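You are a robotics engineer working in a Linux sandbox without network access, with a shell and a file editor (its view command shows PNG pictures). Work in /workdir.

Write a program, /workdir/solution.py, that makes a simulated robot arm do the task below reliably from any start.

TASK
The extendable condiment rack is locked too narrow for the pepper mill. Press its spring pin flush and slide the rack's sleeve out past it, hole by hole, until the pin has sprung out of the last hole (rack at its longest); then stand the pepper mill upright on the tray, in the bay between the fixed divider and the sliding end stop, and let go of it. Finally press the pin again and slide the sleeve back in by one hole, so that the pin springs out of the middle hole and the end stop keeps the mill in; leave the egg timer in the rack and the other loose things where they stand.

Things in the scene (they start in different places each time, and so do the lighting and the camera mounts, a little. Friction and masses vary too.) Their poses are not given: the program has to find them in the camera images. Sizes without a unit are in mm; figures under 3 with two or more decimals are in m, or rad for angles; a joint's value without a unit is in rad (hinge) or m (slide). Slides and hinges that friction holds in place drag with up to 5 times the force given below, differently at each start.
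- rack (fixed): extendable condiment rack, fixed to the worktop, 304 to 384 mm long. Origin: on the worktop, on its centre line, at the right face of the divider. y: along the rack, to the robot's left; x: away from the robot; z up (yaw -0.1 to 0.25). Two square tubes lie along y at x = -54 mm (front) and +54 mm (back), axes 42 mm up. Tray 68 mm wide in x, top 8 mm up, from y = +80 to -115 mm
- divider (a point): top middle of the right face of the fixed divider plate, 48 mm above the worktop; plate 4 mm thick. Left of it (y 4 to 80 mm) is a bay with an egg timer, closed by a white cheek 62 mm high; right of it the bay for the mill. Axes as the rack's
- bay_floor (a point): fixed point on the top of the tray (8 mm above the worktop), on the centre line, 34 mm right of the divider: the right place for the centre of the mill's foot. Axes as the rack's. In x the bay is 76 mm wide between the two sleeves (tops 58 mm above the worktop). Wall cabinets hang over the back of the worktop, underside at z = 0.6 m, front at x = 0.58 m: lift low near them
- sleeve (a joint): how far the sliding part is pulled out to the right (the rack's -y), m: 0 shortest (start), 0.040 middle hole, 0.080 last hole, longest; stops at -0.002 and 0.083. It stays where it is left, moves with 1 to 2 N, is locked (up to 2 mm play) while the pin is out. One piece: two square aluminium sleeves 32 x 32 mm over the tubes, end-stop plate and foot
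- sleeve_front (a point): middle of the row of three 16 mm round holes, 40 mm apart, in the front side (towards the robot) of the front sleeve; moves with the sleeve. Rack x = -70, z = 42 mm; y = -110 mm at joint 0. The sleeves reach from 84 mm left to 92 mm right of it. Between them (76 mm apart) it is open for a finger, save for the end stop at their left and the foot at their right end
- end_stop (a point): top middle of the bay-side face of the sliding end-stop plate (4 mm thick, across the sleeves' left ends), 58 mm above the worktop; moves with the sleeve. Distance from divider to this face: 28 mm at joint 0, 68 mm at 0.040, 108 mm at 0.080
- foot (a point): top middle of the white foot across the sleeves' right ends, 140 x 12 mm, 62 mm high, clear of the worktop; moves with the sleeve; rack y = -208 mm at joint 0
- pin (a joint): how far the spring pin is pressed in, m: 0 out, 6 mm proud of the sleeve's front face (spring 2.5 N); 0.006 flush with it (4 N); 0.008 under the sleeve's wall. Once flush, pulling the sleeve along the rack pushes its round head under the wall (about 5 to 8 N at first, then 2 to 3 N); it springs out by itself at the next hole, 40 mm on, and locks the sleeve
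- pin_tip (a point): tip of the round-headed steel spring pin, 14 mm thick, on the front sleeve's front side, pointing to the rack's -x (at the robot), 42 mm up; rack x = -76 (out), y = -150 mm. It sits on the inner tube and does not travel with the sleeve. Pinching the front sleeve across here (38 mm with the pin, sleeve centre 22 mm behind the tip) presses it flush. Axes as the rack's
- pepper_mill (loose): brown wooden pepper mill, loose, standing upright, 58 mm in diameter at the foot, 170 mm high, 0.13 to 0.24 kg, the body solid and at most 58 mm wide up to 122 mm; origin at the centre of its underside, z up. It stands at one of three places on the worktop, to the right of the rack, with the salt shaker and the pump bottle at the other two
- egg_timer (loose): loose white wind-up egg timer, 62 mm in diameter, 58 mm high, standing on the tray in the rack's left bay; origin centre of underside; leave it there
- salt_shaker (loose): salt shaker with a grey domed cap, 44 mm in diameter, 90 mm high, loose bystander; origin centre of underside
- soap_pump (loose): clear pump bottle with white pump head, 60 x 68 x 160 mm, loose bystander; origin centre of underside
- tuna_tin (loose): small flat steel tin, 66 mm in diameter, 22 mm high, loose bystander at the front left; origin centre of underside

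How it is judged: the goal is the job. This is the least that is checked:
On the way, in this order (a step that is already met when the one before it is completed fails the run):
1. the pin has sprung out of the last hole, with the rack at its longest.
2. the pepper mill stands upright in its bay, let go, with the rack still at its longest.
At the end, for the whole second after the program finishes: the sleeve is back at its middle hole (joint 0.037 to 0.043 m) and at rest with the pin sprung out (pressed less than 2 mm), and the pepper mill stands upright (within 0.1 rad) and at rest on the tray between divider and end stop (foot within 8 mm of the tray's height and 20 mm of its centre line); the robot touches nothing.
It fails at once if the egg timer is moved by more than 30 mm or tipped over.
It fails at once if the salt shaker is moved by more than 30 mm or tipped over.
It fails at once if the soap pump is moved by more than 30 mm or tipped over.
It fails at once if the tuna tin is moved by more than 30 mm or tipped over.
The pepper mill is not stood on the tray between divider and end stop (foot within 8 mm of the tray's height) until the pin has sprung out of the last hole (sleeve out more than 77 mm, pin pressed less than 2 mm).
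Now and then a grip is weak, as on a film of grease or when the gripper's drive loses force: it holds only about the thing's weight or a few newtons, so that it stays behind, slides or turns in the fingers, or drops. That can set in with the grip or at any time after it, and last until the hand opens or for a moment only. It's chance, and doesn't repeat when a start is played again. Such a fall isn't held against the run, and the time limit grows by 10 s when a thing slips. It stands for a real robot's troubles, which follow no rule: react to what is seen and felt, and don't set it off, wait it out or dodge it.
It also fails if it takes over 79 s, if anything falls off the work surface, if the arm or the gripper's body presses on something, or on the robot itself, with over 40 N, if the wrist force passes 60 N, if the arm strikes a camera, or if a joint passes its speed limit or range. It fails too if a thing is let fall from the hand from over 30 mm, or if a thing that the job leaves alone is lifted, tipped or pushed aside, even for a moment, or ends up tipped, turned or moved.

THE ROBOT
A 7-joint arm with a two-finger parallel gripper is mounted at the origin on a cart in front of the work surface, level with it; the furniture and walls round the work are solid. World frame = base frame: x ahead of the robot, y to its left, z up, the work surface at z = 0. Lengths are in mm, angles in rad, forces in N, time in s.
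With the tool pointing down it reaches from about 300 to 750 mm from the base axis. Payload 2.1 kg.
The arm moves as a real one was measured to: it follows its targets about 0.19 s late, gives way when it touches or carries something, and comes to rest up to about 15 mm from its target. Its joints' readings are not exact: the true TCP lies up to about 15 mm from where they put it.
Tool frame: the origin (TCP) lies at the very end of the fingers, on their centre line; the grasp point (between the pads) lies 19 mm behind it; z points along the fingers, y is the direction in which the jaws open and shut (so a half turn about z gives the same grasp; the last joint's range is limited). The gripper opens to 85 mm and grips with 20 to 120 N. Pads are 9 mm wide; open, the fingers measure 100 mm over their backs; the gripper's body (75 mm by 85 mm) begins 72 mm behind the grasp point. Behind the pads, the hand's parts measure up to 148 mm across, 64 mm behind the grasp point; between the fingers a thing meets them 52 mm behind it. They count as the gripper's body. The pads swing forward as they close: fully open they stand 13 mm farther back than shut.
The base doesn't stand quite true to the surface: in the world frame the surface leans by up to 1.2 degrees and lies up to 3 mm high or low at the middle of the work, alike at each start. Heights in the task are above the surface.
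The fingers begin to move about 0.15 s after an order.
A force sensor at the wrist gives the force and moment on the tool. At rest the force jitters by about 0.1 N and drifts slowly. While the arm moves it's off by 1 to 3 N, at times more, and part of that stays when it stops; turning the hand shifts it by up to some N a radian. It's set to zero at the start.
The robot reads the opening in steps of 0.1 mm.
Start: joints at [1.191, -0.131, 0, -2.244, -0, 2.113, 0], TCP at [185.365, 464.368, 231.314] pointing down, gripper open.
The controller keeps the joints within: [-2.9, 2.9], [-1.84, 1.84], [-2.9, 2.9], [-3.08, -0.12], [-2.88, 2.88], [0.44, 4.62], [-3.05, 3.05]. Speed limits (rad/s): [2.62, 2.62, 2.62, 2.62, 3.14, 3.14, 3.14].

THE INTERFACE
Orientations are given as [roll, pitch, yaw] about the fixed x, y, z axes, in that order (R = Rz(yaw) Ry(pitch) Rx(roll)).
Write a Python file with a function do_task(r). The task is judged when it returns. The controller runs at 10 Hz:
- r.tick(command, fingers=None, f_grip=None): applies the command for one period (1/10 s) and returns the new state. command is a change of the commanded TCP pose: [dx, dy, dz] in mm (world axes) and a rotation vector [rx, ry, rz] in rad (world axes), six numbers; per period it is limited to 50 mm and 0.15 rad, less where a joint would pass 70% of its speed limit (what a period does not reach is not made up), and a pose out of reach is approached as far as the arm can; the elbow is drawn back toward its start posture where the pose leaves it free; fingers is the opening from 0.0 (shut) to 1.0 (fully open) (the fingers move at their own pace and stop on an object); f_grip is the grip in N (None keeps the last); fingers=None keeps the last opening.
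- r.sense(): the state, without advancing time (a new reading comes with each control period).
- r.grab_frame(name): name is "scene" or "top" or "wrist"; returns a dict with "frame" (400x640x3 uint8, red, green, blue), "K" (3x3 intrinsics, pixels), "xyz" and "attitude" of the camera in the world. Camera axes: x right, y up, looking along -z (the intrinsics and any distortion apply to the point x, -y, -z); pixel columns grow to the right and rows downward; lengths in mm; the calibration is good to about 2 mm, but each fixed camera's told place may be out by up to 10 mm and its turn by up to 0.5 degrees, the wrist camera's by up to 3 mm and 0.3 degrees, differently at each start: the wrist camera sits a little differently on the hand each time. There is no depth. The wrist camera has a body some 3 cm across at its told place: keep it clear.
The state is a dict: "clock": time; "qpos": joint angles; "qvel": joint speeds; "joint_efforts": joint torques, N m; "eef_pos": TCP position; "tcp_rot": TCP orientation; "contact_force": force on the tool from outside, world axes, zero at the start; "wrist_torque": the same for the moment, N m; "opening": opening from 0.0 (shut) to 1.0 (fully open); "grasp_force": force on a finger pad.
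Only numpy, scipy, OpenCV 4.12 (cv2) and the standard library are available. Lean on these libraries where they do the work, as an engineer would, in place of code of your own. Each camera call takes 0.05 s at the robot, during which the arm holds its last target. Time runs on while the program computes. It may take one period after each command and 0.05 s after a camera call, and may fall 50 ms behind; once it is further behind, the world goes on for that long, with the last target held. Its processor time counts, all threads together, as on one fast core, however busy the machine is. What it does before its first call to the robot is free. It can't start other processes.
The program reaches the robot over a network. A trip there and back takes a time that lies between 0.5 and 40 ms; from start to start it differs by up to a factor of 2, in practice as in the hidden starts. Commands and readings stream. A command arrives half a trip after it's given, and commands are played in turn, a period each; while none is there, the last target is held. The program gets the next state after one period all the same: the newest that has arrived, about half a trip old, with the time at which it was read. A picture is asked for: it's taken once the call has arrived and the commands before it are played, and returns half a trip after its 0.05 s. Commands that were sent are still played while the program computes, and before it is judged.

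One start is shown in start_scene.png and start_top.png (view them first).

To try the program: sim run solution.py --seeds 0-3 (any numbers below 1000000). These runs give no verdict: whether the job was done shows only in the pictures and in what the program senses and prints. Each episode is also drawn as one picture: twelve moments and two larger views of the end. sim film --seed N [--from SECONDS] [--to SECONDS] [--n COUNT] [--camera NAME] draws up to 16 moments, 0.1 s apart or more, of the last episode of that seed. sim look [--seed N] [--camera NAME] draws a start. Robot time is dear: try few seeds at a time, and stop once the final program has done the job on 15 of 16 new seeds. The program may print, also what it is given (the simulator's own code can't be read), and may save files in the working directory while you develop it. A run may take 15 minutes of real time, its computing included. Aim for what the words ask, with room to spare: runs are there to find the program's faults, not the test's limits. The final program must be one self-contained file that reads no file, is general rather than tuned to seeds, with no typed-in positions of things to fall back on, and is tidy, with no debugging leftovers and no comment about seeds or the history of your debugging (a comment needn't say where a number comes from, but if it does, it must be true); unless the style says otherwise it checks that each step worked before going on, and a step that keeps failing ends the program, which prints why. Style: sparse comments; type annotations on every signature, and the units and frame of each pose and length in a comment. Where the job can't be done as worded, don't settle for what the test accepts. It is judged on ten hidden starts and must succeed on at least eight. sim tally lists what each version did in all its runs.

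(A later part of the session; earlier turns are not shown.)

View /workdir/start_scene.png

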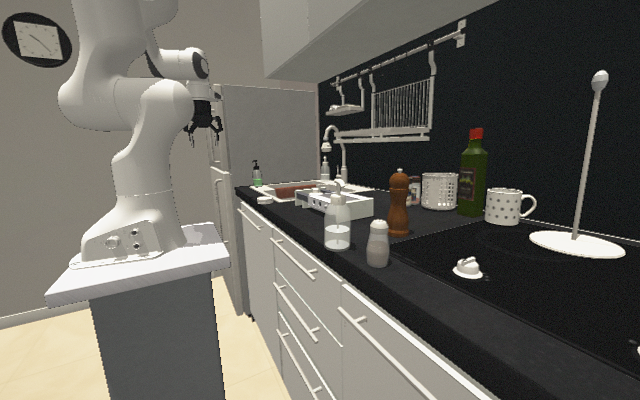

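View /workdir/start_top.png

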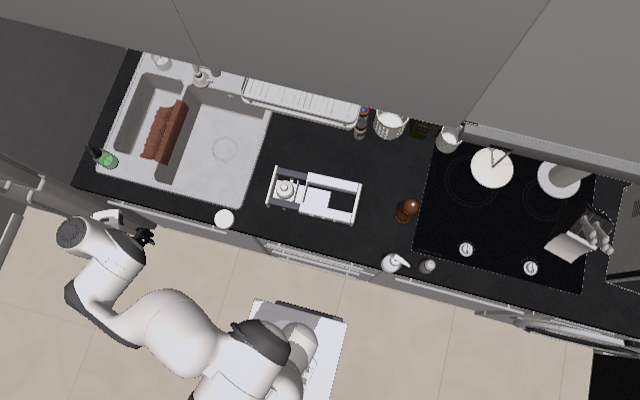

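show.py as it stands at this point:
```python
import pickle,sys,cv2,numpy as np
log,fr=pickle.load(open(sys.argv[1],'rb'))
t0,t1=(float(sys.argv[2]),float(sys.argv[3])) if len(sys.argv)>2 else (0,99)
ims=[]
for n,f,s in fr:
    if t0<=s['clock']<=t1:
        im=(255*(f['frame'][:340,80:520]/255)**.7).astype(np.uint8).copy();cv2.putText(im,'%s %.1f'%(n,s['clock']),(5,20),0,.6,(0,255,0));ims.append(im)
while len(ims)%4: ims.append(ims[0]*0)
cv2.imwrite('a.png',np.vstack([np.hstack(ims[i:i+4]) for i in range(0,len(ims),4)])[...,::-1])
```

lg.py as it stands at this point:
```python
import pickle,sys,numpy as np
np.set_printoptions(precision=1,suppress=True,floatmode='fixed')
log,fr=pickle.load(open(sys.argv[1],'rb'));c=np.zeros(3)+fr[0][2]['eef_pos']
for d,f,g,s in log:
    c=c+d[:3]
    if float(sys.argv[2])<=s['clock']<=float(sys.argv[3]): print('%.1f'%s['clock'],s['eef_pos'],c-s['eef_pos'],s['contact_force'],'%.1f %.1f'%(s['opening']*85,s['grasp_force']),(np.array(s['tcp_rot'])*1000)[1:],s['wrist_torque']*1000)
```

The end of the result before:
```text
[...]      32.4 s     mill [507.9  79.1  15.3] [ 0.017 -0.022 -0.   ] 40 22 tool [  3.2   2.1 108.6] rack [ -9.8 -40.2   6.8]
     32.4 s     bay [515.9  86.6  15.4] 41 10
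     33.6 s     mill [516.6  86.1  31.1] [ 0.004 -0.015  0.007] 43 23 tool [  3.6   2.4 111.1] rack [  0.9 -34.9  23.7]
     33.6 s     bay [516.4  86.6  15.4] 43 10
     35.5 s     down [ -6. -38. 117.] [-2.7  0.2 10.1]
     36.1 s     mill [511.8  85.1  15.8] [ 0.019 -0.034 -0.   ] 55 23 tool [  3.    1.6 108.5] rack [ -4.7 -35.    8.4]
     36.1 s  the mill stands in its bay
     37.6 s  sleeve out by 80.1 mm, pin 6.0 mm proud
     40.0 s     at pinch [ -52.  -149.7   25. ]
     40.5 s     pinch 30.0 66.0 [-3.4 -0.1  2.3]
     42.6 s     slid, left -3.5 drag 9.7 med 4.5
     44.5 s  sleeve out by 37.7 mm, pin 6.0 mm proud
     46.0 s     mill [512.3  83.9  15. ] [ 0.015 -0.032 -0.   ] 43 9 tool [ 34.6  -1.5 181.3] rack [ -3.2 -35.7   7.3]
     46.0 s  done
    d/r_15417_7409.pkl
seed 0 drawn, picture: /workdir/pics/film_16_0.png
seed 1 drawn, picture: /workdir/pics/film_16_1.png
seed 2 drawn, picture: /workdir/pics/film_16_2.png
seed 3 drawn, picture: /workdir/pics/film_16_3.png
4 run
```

```bash
cd /workdir; python3 show.py d/r_15004_6475.pkl 29 49; sim film --seed 1 --from 32.6 --to 37 --n 16 --camera top; sim tally | tail -3
```

View /workdir/a.png

```text
picture: /workdir/pics/part_0_1.png
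version 4, dev.py: 4 runs, on seeds 0,2,4-5; peak wrist force 17 N, highest fall 0 mm, largest shift of a thing to be left alone 0 mm
version 5, faults.py: 4 runs, on seeds 0-3; peak wrist force 17 N, highest fall 623 mm, largest shift of a thing to be left alone 0 mm
The program as it stands hasn't run.
```

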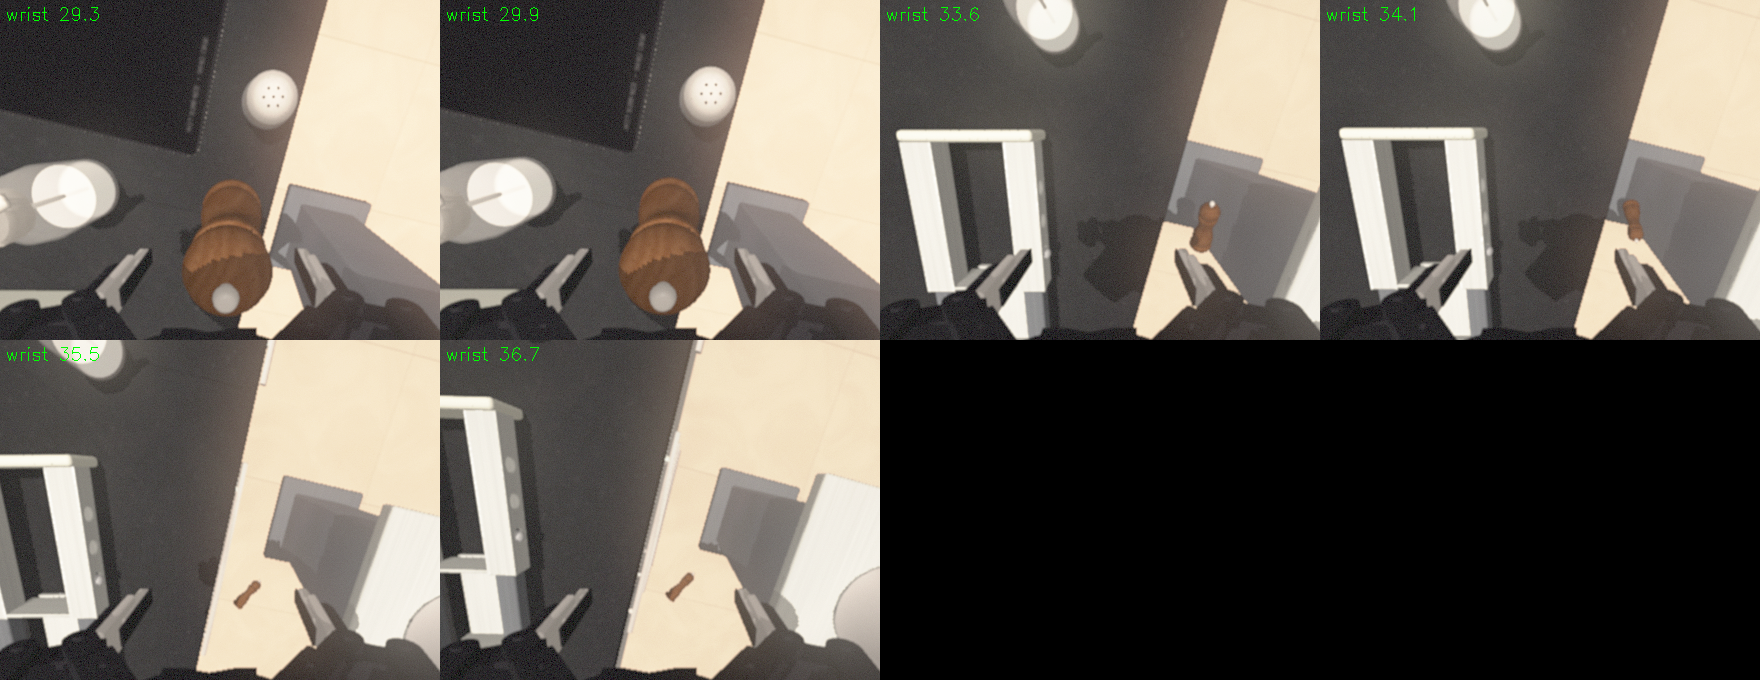

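View /workdir/pics/part_0_1.png

```bash
cd /workdir; sim film --seed 1 --from 32.5 --to 33.6 --n 12 --camera scene; python3 lg.py d/r_15004_6475.pkl 32.2 33.5; python3 lg.py d/r_15417_7409.pkl 33.4 36.1
```

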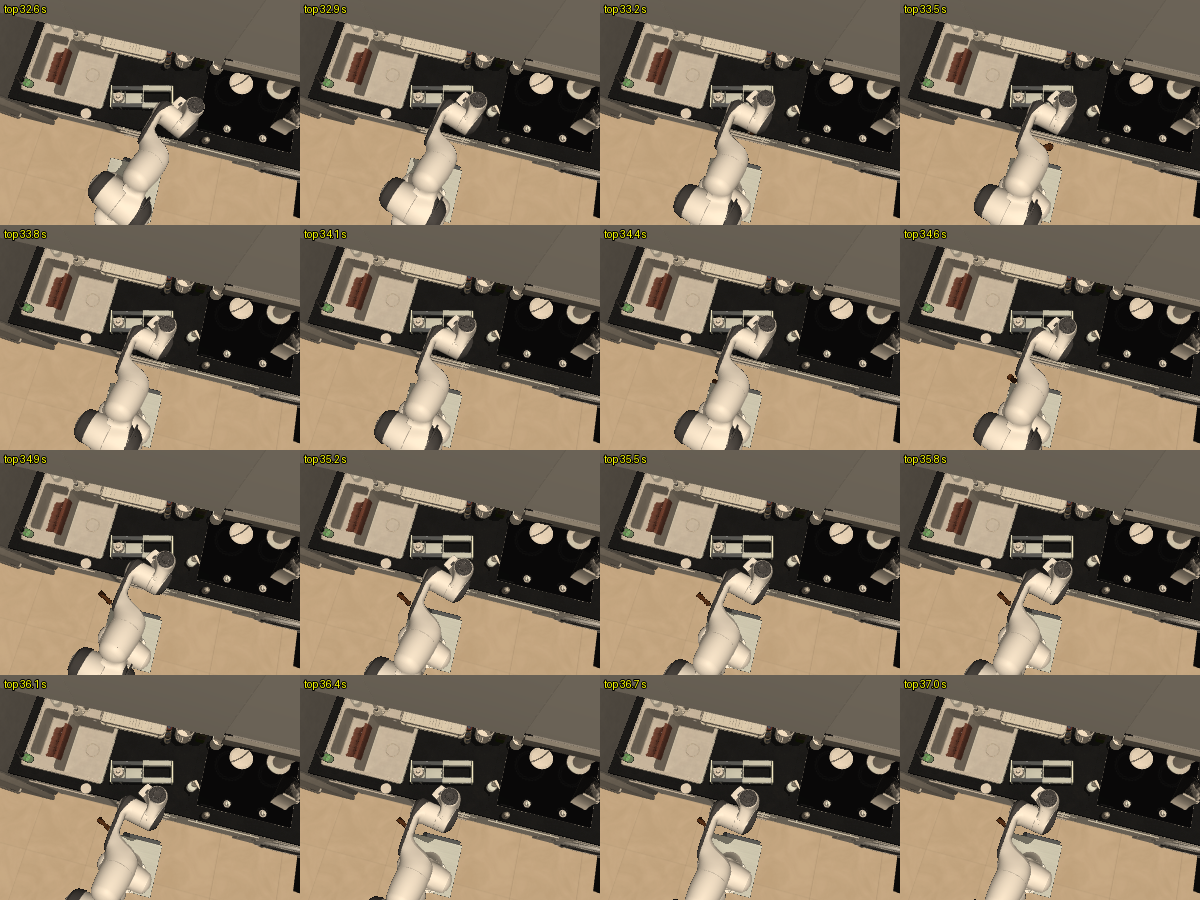

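```text
picture: /workdir/pics/part_1_1.png
32.2 [ 409.1 -260.5  196.6] [10.2 24.3  4.1] [ 0.1 -0.3 -1.8] 44.6 81.5 [  27.8 1815.7] [-150.7   -6.6  -10.7]
32.3 [ 414.2 -251.0  194.9] [ 6.5 33.5  5.0] [ 0.2  0.3 -2.6] 44.6 81.5 [  25.9 1815.1] [-143.7   43.9  -19.5]
32.4 [ 420.1 -237.3  193.9] [ 2.1 40.4  5.5] [ 0.5  1.5 -2.5] 44.6 81.5 [  23.6 1814.9] [-126.3   -5.6   -7.5]
32.5 [ 425.7 -219.9  191.8] [-2.7 45.6  7.1] [ 2.3  0.1 -2.3] 44.6 81.5 [  22.0 1815.1] [-110.4  -46.7  -26.1]
32.6 [ 429.5 -199.0  189.8] [-6.5 48.4  9.0] [ 1.0  0.5 -2.9] 44.6 81.5 [  19.7 1814.7] [-93.1 -45.6 -23.0]
32.7 [ 431.8 -175.5  188.8] [-8.8 49.2 10.1] [ 1.0 -0.0 -1.7] 44.6 81.5 [  17.4 1813.8] [-66.5 -44.2  -9.9]
32.8 [ 432.8 -150.7  188.8] [-9.8 48.7 10.3] [ 1.4  1.6 -2.4] 44.6 81.5 [  16.5 1812.5] [-61.1 -32.4 -18.3]
32.9 [ 433.0 -125.5  189.7] [-9.9 47.3  9.7] [1.3 1.4 1.7] 50.5 0.0 [  17.0 1810.9] [-31.5  18.0 -18.0]
33.0 [ 433.5 -101.0  192.0] [-9.9 22.4  5.1] [-0.5  3.0  1.2] 56.0 0.0 [  20.1 1809.3] [ 70.9 -21.0 -16.7]
33.1 [432.6 -83.8 194.1] [ -3.3 -17.2   6.5] [-0.5  3.7  0.0] 56.0 0.0 [  25.9 1810.1] [196.0  18.2  -5.3]
33.2 [431.8 -82.6 196.1] [-3.5 -1.2  6.5] [1.1 2.0 1.5] 56.0 0.0 [  28.5 1806.2] [  35.3 -112.2   -6.0]
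33.3 [431.2 -87.3 197.1] [-2.9  3.5  5.5] [ 0.8 -0.2  0.6] 56.0 0.0 [  26.4 1794.5] [-125.9   18.3   -7.7]
33.4 [431.0 -88.0 197.1] [-2.7  4.2  5.5] [0.7 1.0 0.2] 61.9 0.0 [  25.8 1792.5] [-39.9  22.3 -10.5]
33.4 [512.0  84.9 139.8] [ 1.0 -0.4 11.3] [-0.2 -0.5 -2.3] 44.5 81.3 [  22.6 1679.2] [-27.2  33.5  -0.1]
33.5 [511.9  84.6 141.0] [ 0.8  0.1 11.3] [ 0.1 -0.3 -1.4] 44.5 81.3 [  23.1 1678.6] [-26.5  20.8   9.2]
33.6 [512.0  84.5 142.1] [ 0.5  0.5 11.0] [ 0.1  0.1 -2.3] 44.5 81.3 [  23.4 1676.9] [-23.4  13.5  -4.3]
33.8 [512.2  84.9 143.3] [0.1 0.3 7.4] [ 0.0  0.2 -2.1] 44.5 81.3 [  23.6 1673.1] [-29.7  -2.1  -3.3]
33.9 [512.2  85.1 143.3] [ 0.1 -0.1  4.0] [-0.5  0.4 -2.2] 44.5 81.3 [  23.6 1670.6] [-19.5  25.7  -7.0]
34.0 [512.2  85.2 143.3] [ 0.1 -0.3  1.1] [-0.2  0.3 -2.0] 44.5 81.3 [  23.6 1668.6] [-17.8  15.0   2.3]
34.1 [512.0  85.1 142.7] [ 0.1 -0.1  1.4] [ 0.1 -0.2 -2.0] 44.5 81.3 [  23.6 1667.1] [-21.4   3.9  -2.7]
34.2 [511.6  84.8 141.5] [0.3 0.2 1.1] [-0.1 -0.1 -2.0] 44.5 81.3 [  23.8 1666.2] [-34.5  -3.7  12.9]
34.3 [511.2  84.6 140.3] [0.7 0.5 0.7] [-0.0  0.2 -2.3] 44.5 81.3 [  23.9 1665.6] [-10.6  12.4  -6.5]
34.4 [510.8  84.5 139.2] [1.2 0.7 0.3] [-0.5  0.0 -1.9] 44.5 81.3 [  24.0 1665.3] [-10.7 -17.1 -13.7]
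34.5 [510.2  84.5 138.1] [2.0 0.9 0.0] [-0.3  0.5 -2.0] 44.5 81.3 [  24.2 1665.3] [ -0.1 -11.2  10.0]
34.6 [509.7  84.4 136.9] [1.6 0.6 3.8] [ 0.1 -0.0 -2.2] 44.5 81.3 [  24.2 1665.3] [-24.6 -29.7  -7.1]
34.7 [509.5  84.3 136.2] [1.8 0.7 2.5] [-0.3  0.1 -2.0] 44.5 81.3 [  24.1 1665.3] [-16.1  -7.9  -6.6]
34.8 [509.6  84.2 135.7] [1.7 0.7 1.0] [-0.0  0.0 -2.0] 44.5 81.3 [  23.9 1665.1] [-16.0 -12.9  -2.5]
34.9 [509.4  84.1 135.0] [ 1.9  0.9 -0.3] [-0.1  0.2 -1.9] 44.5 81.3 [  23.7 1664.9] [-15.1 -16.5  -8.6]
35.0 [508.9  84.0 133.8] [ 2.4  0.9 -1.1] [-0.0  0.2 -1.4] 44.5 81.3 [  23.6 1664.9] [-14.8 -28.8  13.8]
35.1 [508.5  84.0 132.3] [ 2.8  1.0 -1.6] [-0.6  0.3 -2.1] 44.5 81.3 [  23.4 1664.9] [-10.9   7.5  -2.6]
35.2 [508.3  84.0 130.4] [ 3.0  1.0 -1.7] [-0.4  0.0 -1.9] 44.5 81.3 [  23.2 1665.1] [-20.5  -4.6   0.1]
35.3 [508.1  84.0 128.3] [ 3.2  0.9 -1.6] [-0.2  0.3 -2.3] 44.5 81.3 [  23.0 1665.2] [-27.3   7.2   2.6]
35.4 [508.1  84.0 126.2] [ 3.2  0.9 -1.5] [ 0.3  0.2 -1.6] 44.5 81.3 [  22.8 1665.2] [-31.6  -9.5   6.1]
35.5 [508.2  84.1 124.3] [ 3.1  0.9 -1.6] [-2.6  0.2  7.9] 44.5 82.6 [  22.6 1665.3] [ -6.1 916.9 -28.4]
35.6 [508.7  84.3 124.4] [0.6 0.3 2.5] [-0.7  0.2  0.4] 44.5 81.6 [  22.4 1665.1] [-70.9 119.6  -4.9]
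35.7 [508.7  84.3 124.4] [0.6 0.3 2.5] [-0.7  0.2  0.5] 44.5 81.6 [  22.4 1665.0] [-63.9 160.8  -6.2]
35.8 [508.6  84.2 124.2] [0.7 0.4 2.6] [-0.4  0.0 -0.2] 50.5 0.0 [  22.5 1665.0] [-37.6  43.7  -3.1]
35.9 [508.6  84.2 124.3] [0.7 0.4 2.6] [-0.1 -0.0  0.1] 65.4 0.0 [  22.5 1665.0] [-27.8  16.2   9.4]
36.0 [508.7  84.2 124.3] [0.6 0.4 2.6] [-0.1  0.2  0.2] 80.3 0.0 [  22.5 1664.9] [-12.9  21.0   7.8]
36.1 [508.7  84.2 124.3] [0.6 0.4 2.6] [-0.1  0.2 -0.1] 85.0 0.0 [  22.5 1664.9] [-13.4   0.7   0.8]
```

```bash
cd /workdir; sim run dev.py --seeds 10-17 > o1.txt; grep -E "seed|peaks|firm|landing|stopped|done|grasp|pkl|sleeve out|Error|stands|slid" o1.txt | cut -c1-130; sim tally | tail -2
```

```text
seed 10: ran (41.38 s)
  peaks (forces smoothed over 0.04 s; joint_speed as a share of its limit): {'wrist_N': 14.36, 'joint_speed': 0.31}
      4.5 s  sleeve out by -0.6 mm, pin 5.5 mm proud
      9.5 s     slid, left -1.9 drag 9.3 med 3.7
     11.3 s  sleeve out by 40.7 mm, pin 5.8 mm proud
     15.3 s     slid, left -1.8 drag 8.8 med 3.8
     17.1 s  sleeve out by 80.6 mm, pin 6.0 mm proud
     21.3 s     grasp 44.8 82.1
     30.2 s  the mill stands in its bay
     31.8 s  sleeve out by 81.1 mm, pin 6.0 mm proud
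     36.6 s     slid, left -2.3 drag 8.8 med 3.5
     38.5 s  sleeve out by 38.6 mm, pin 6.0 mm proud
     40.0 s  done
    d/r_14114_7346.pkl
seed 11: ran (42.97 s)
  peaks (forces smoothed over 0.04 s; joint_speed as a share of its limit): {'wrist_N': 17.58, 'joint_speed': 0.29}
      4.0 s  sleeve out by -1.1 mm, pin 5.5 mm proud
      8.5 s     slid, left -1.4 drag 9.9 med 4.2
     10.3 s  sleeve out by 39.6 mm, pin 5.5 mm proud
     14.3 s     slid, left -0.9 drag 10.3 med 4.3
     16.2 s  sleeve out by 79.7 mm, pin 5.8 mm proud
     21.0 s     grasp 44.8 81.6
     31.6 s  the mill stands in its bay
     33.2 s  sleeve out by 79.8 mm, pin 5.8 mm proud
     38.0 s     slid, left -3.8 drag 9.8 med 4.4
     39.9 s  sleeve out by 37.5 mm, pin 5.5 mm proud
     41.6 s  done
    d/r_12748_6923.pkl
seed 12: ran (42.07 s)
  peaks (forces smoothed over 0.04 s; joint_speed as a share of its limit): {'wrist_N': 15.45, 'joint_speed': 0.29}
      4.5 s  sleeve out by -0.5 mm, pin 5.5 mm proud
      9.4 s     slid, left -1.9 drag 11.6 med 6.5
     11.2 s  sleeve out by 40.6 mm, pin 5.8 mm proud
     15.3 s     slid, left -1.6 drag 11.8 med 6.4
     17.2 s  sleeve out by 80.9 mm, pin 5.8 mm proud
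     21.7 s     grasp 45.1 81.9
     30.7 s  the mill stands in its bay
     32.2 s  sleeve out by 81.6 mm, pin 6.0 mm proud
     37.0 s     slid, left -2.1 drag 11.6 med 6.6
     39.2 s  sleeve out by 38.6 mm, pin 5.8 mm proud
     40.7 s  done
    d/r_13073_7461.pkl
seed 13: ran (42.49 s, 0.12 s of it while the program computed)
  peaks (forces smoothed over 0.04 s; joint_speed as a share of its limit): {'wrist_N': 12.7, 'joint_speed': 0.31}
      4.5 s  sleeve out by -1.0 mm, pin 5.5 mm proud
      9.6 s     slid, left -1.4 drag 10.7 med 4.9
     11.4 s  sleeve out by 40.0 mm, pin 5.8 mm proud
     15.3 s     slid, left -1.1 drag 9.7 med 4.1
     17.2 s  sleeve out by 80.1 mm, pin 6.0 mm proud
     21.4 s     grasp 45.1 81.1
     30.9 s  the mill stands in its bay
     32.6 s  sleeve out by 80.4 mm, pin 6.2 mm proud
     37.6 s     slid, left -3.1 drag 10.4 med 4.3
     39.5 s  sleeve out by 37.9 mm, pin 6.0 mm proud
    stopped: the mill does not stand in its place after closing the rack
    d/r_15227_8019.pkl
seed 14: ran (44.4 s, 0.08 s of it while the program computed)
  peaks (forces smoothed over 0.04 s; joint_speed as a share of its limit): {'wrist_N': 14.64, 'joint_speed': 0.37}
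      4.5 s  sleeve out by -0.3 mm, pin 5.5 mm proud
      9.5 s     slid, left -2.1 drag 10.7 med 5.4
     11.7 s  sleeve out by 40.7 mm, pin 5.8 mm proud
     16.6 s     slid, left -1.7 drag 10.8 med 5.6
     18.8 s  sleeve out by 80.8 mm, pin 6.0 mm proud
     24.2 s     grasp 44.9 82.1
     33.0 s  the mill stands in its bay
     34.6 s  sleeve out by 81.2 mm, pin 6.0 mm proud
     39.6 s     slid, left -2.5 drag 11.0 med 5.2
     41.4 s  sleeve out by 38.4 mm, pin 5.8 mm proud
    stopped: the mill does not stand in its place after closing the rack
    d/r_12789_6836.pkl
seed 15: ran (43.52 s)
  peaks (forces smoothed over 0.04 s; joint_speed as a share of its limit): {'wrist_N': 16.09, 'joint_speed': 0.29}
      4.5 s  sleeve out by -0.6 mm, pin 5.2 mm proud
      9.4 s     slid, left -1.9 drag 13.2 med 8.0
     11.2 s  sleeve out by 40.9 mm, pin 5.5 mm proud
     15.4 s     slid, left -2.0 drag 13.6 med 8.2
     17.3 s  sleeve out by 80.2 mm, pin 5.5 mm proud
     22.3 s     grasp 44.3 82.6
     31.6 s  the mill stands in its bay
     33.3 s  sleeve out by 80.2 mm, pin 5.2 mm proud
     38.4 s     slid, left -3.5 drag 13.8 med 8.7
     40.6 s  sleeve out by 37.5 mm, pin 5.2 mm proud
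     42.2 s  done
    d/r_13443_8375.pkl
seed 16: ran (43.46 s, 0.14 s of it while the program computed)
  peaks (forces smoothed over 0.04 s; joint_speed as a share of its limit): {'wrist_N': 15.77, 'joint_speed': 0.31}
      4.5 s  sleeve out by -1.2 mm, pin 5.0 mm proud
      9.6 s     slid, left -1.2 drag 13.3 med 7.8
     11.4 s  sleeve out by 39.7 mm, pin 5.5 mm proud
     15.6 s     slid, left -0.8 drag 13.2 med 7.8
     17.4 s  sleeve out by 79.8 mm, pin 5.8 mm proud
     22.7 s     grasp 45.1 81.6
     29.4 s  the grip on the mill is not firm
     29.4 s     landing [ -0. -34.  28.] [ -0. -34.  28.]
     31.9 s  the mill stands in its bay
     33.5 s  sleeve out by 80.1 mm, pin 5.8 mm proud
     38.6 s     slid, left -3.6 drag 12.7 med 7.4
     40.5 s  sleeve out by 37.5 mm, pin 5.8 mm proud
    stopped: the mill does not stand in its place after closing the rack
    d/r_12275_7231.pkl
seed 17: ran (43.67 s)
  peaks (forces smoothed over 0.04 s; joint_speed as a share of its limit): {'wrist_N': 12.25, 'joint_speed': 0.32}
      4.5 s  sleeve out by -1.3 mm, pin 5.2 mm proud
      9.5 s     slid, left -1.2 drag 10.3 med 4.8
     11.3 s  sleeve out by 39.6 mm, pin 5.5 mm proud
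     15.4 s     slid, left -0.7 drag 10.2 med 5.0
     17.2 s  sleeve out by 79.5 mm, pin 5.8 mm proud
     22.3 s     grasp 44.5 83.8
     32.3 s  the mill stands in its bay
     33.8 s  sleeve out by 79.7 mm, pin 5.8 mm proud
     38.9 s     slid, left -3.8 drag 10.4 med 5.0
     40.8 s  sleeve out by 37.5 mm, pin 5.5 mm proud
     42.3 s  done
    d/r_14716_5815.pkl
seed 10 drawn, picture: /workdir/pics/film_24_10.png
seed 11 drawn, picture: /workdir/pics/film_24_11.png
seed 12 drawn, picture: /workdir/pics/film_24_12.png
seed 13 drawn, picture: /workdir/pics/film_24_13.png
seed 14 drawn, picture: /workdir/pics/film_24_14.png
seed 15 drawn, picture: /workdir/pics/film_24_15.png
seed 16 drawn, picture: /workdir/pics/film_24_16.png
seed 17 drawn, picture: /workdir/pics/film_24_17.png
version 6, dev.py: 8 runs, on seeds 10-17; peak wrist force 18 N, highest fall 0 mm, largest shift of a thing to be left alone 0 mm
The program as it stands hasn't run.
```

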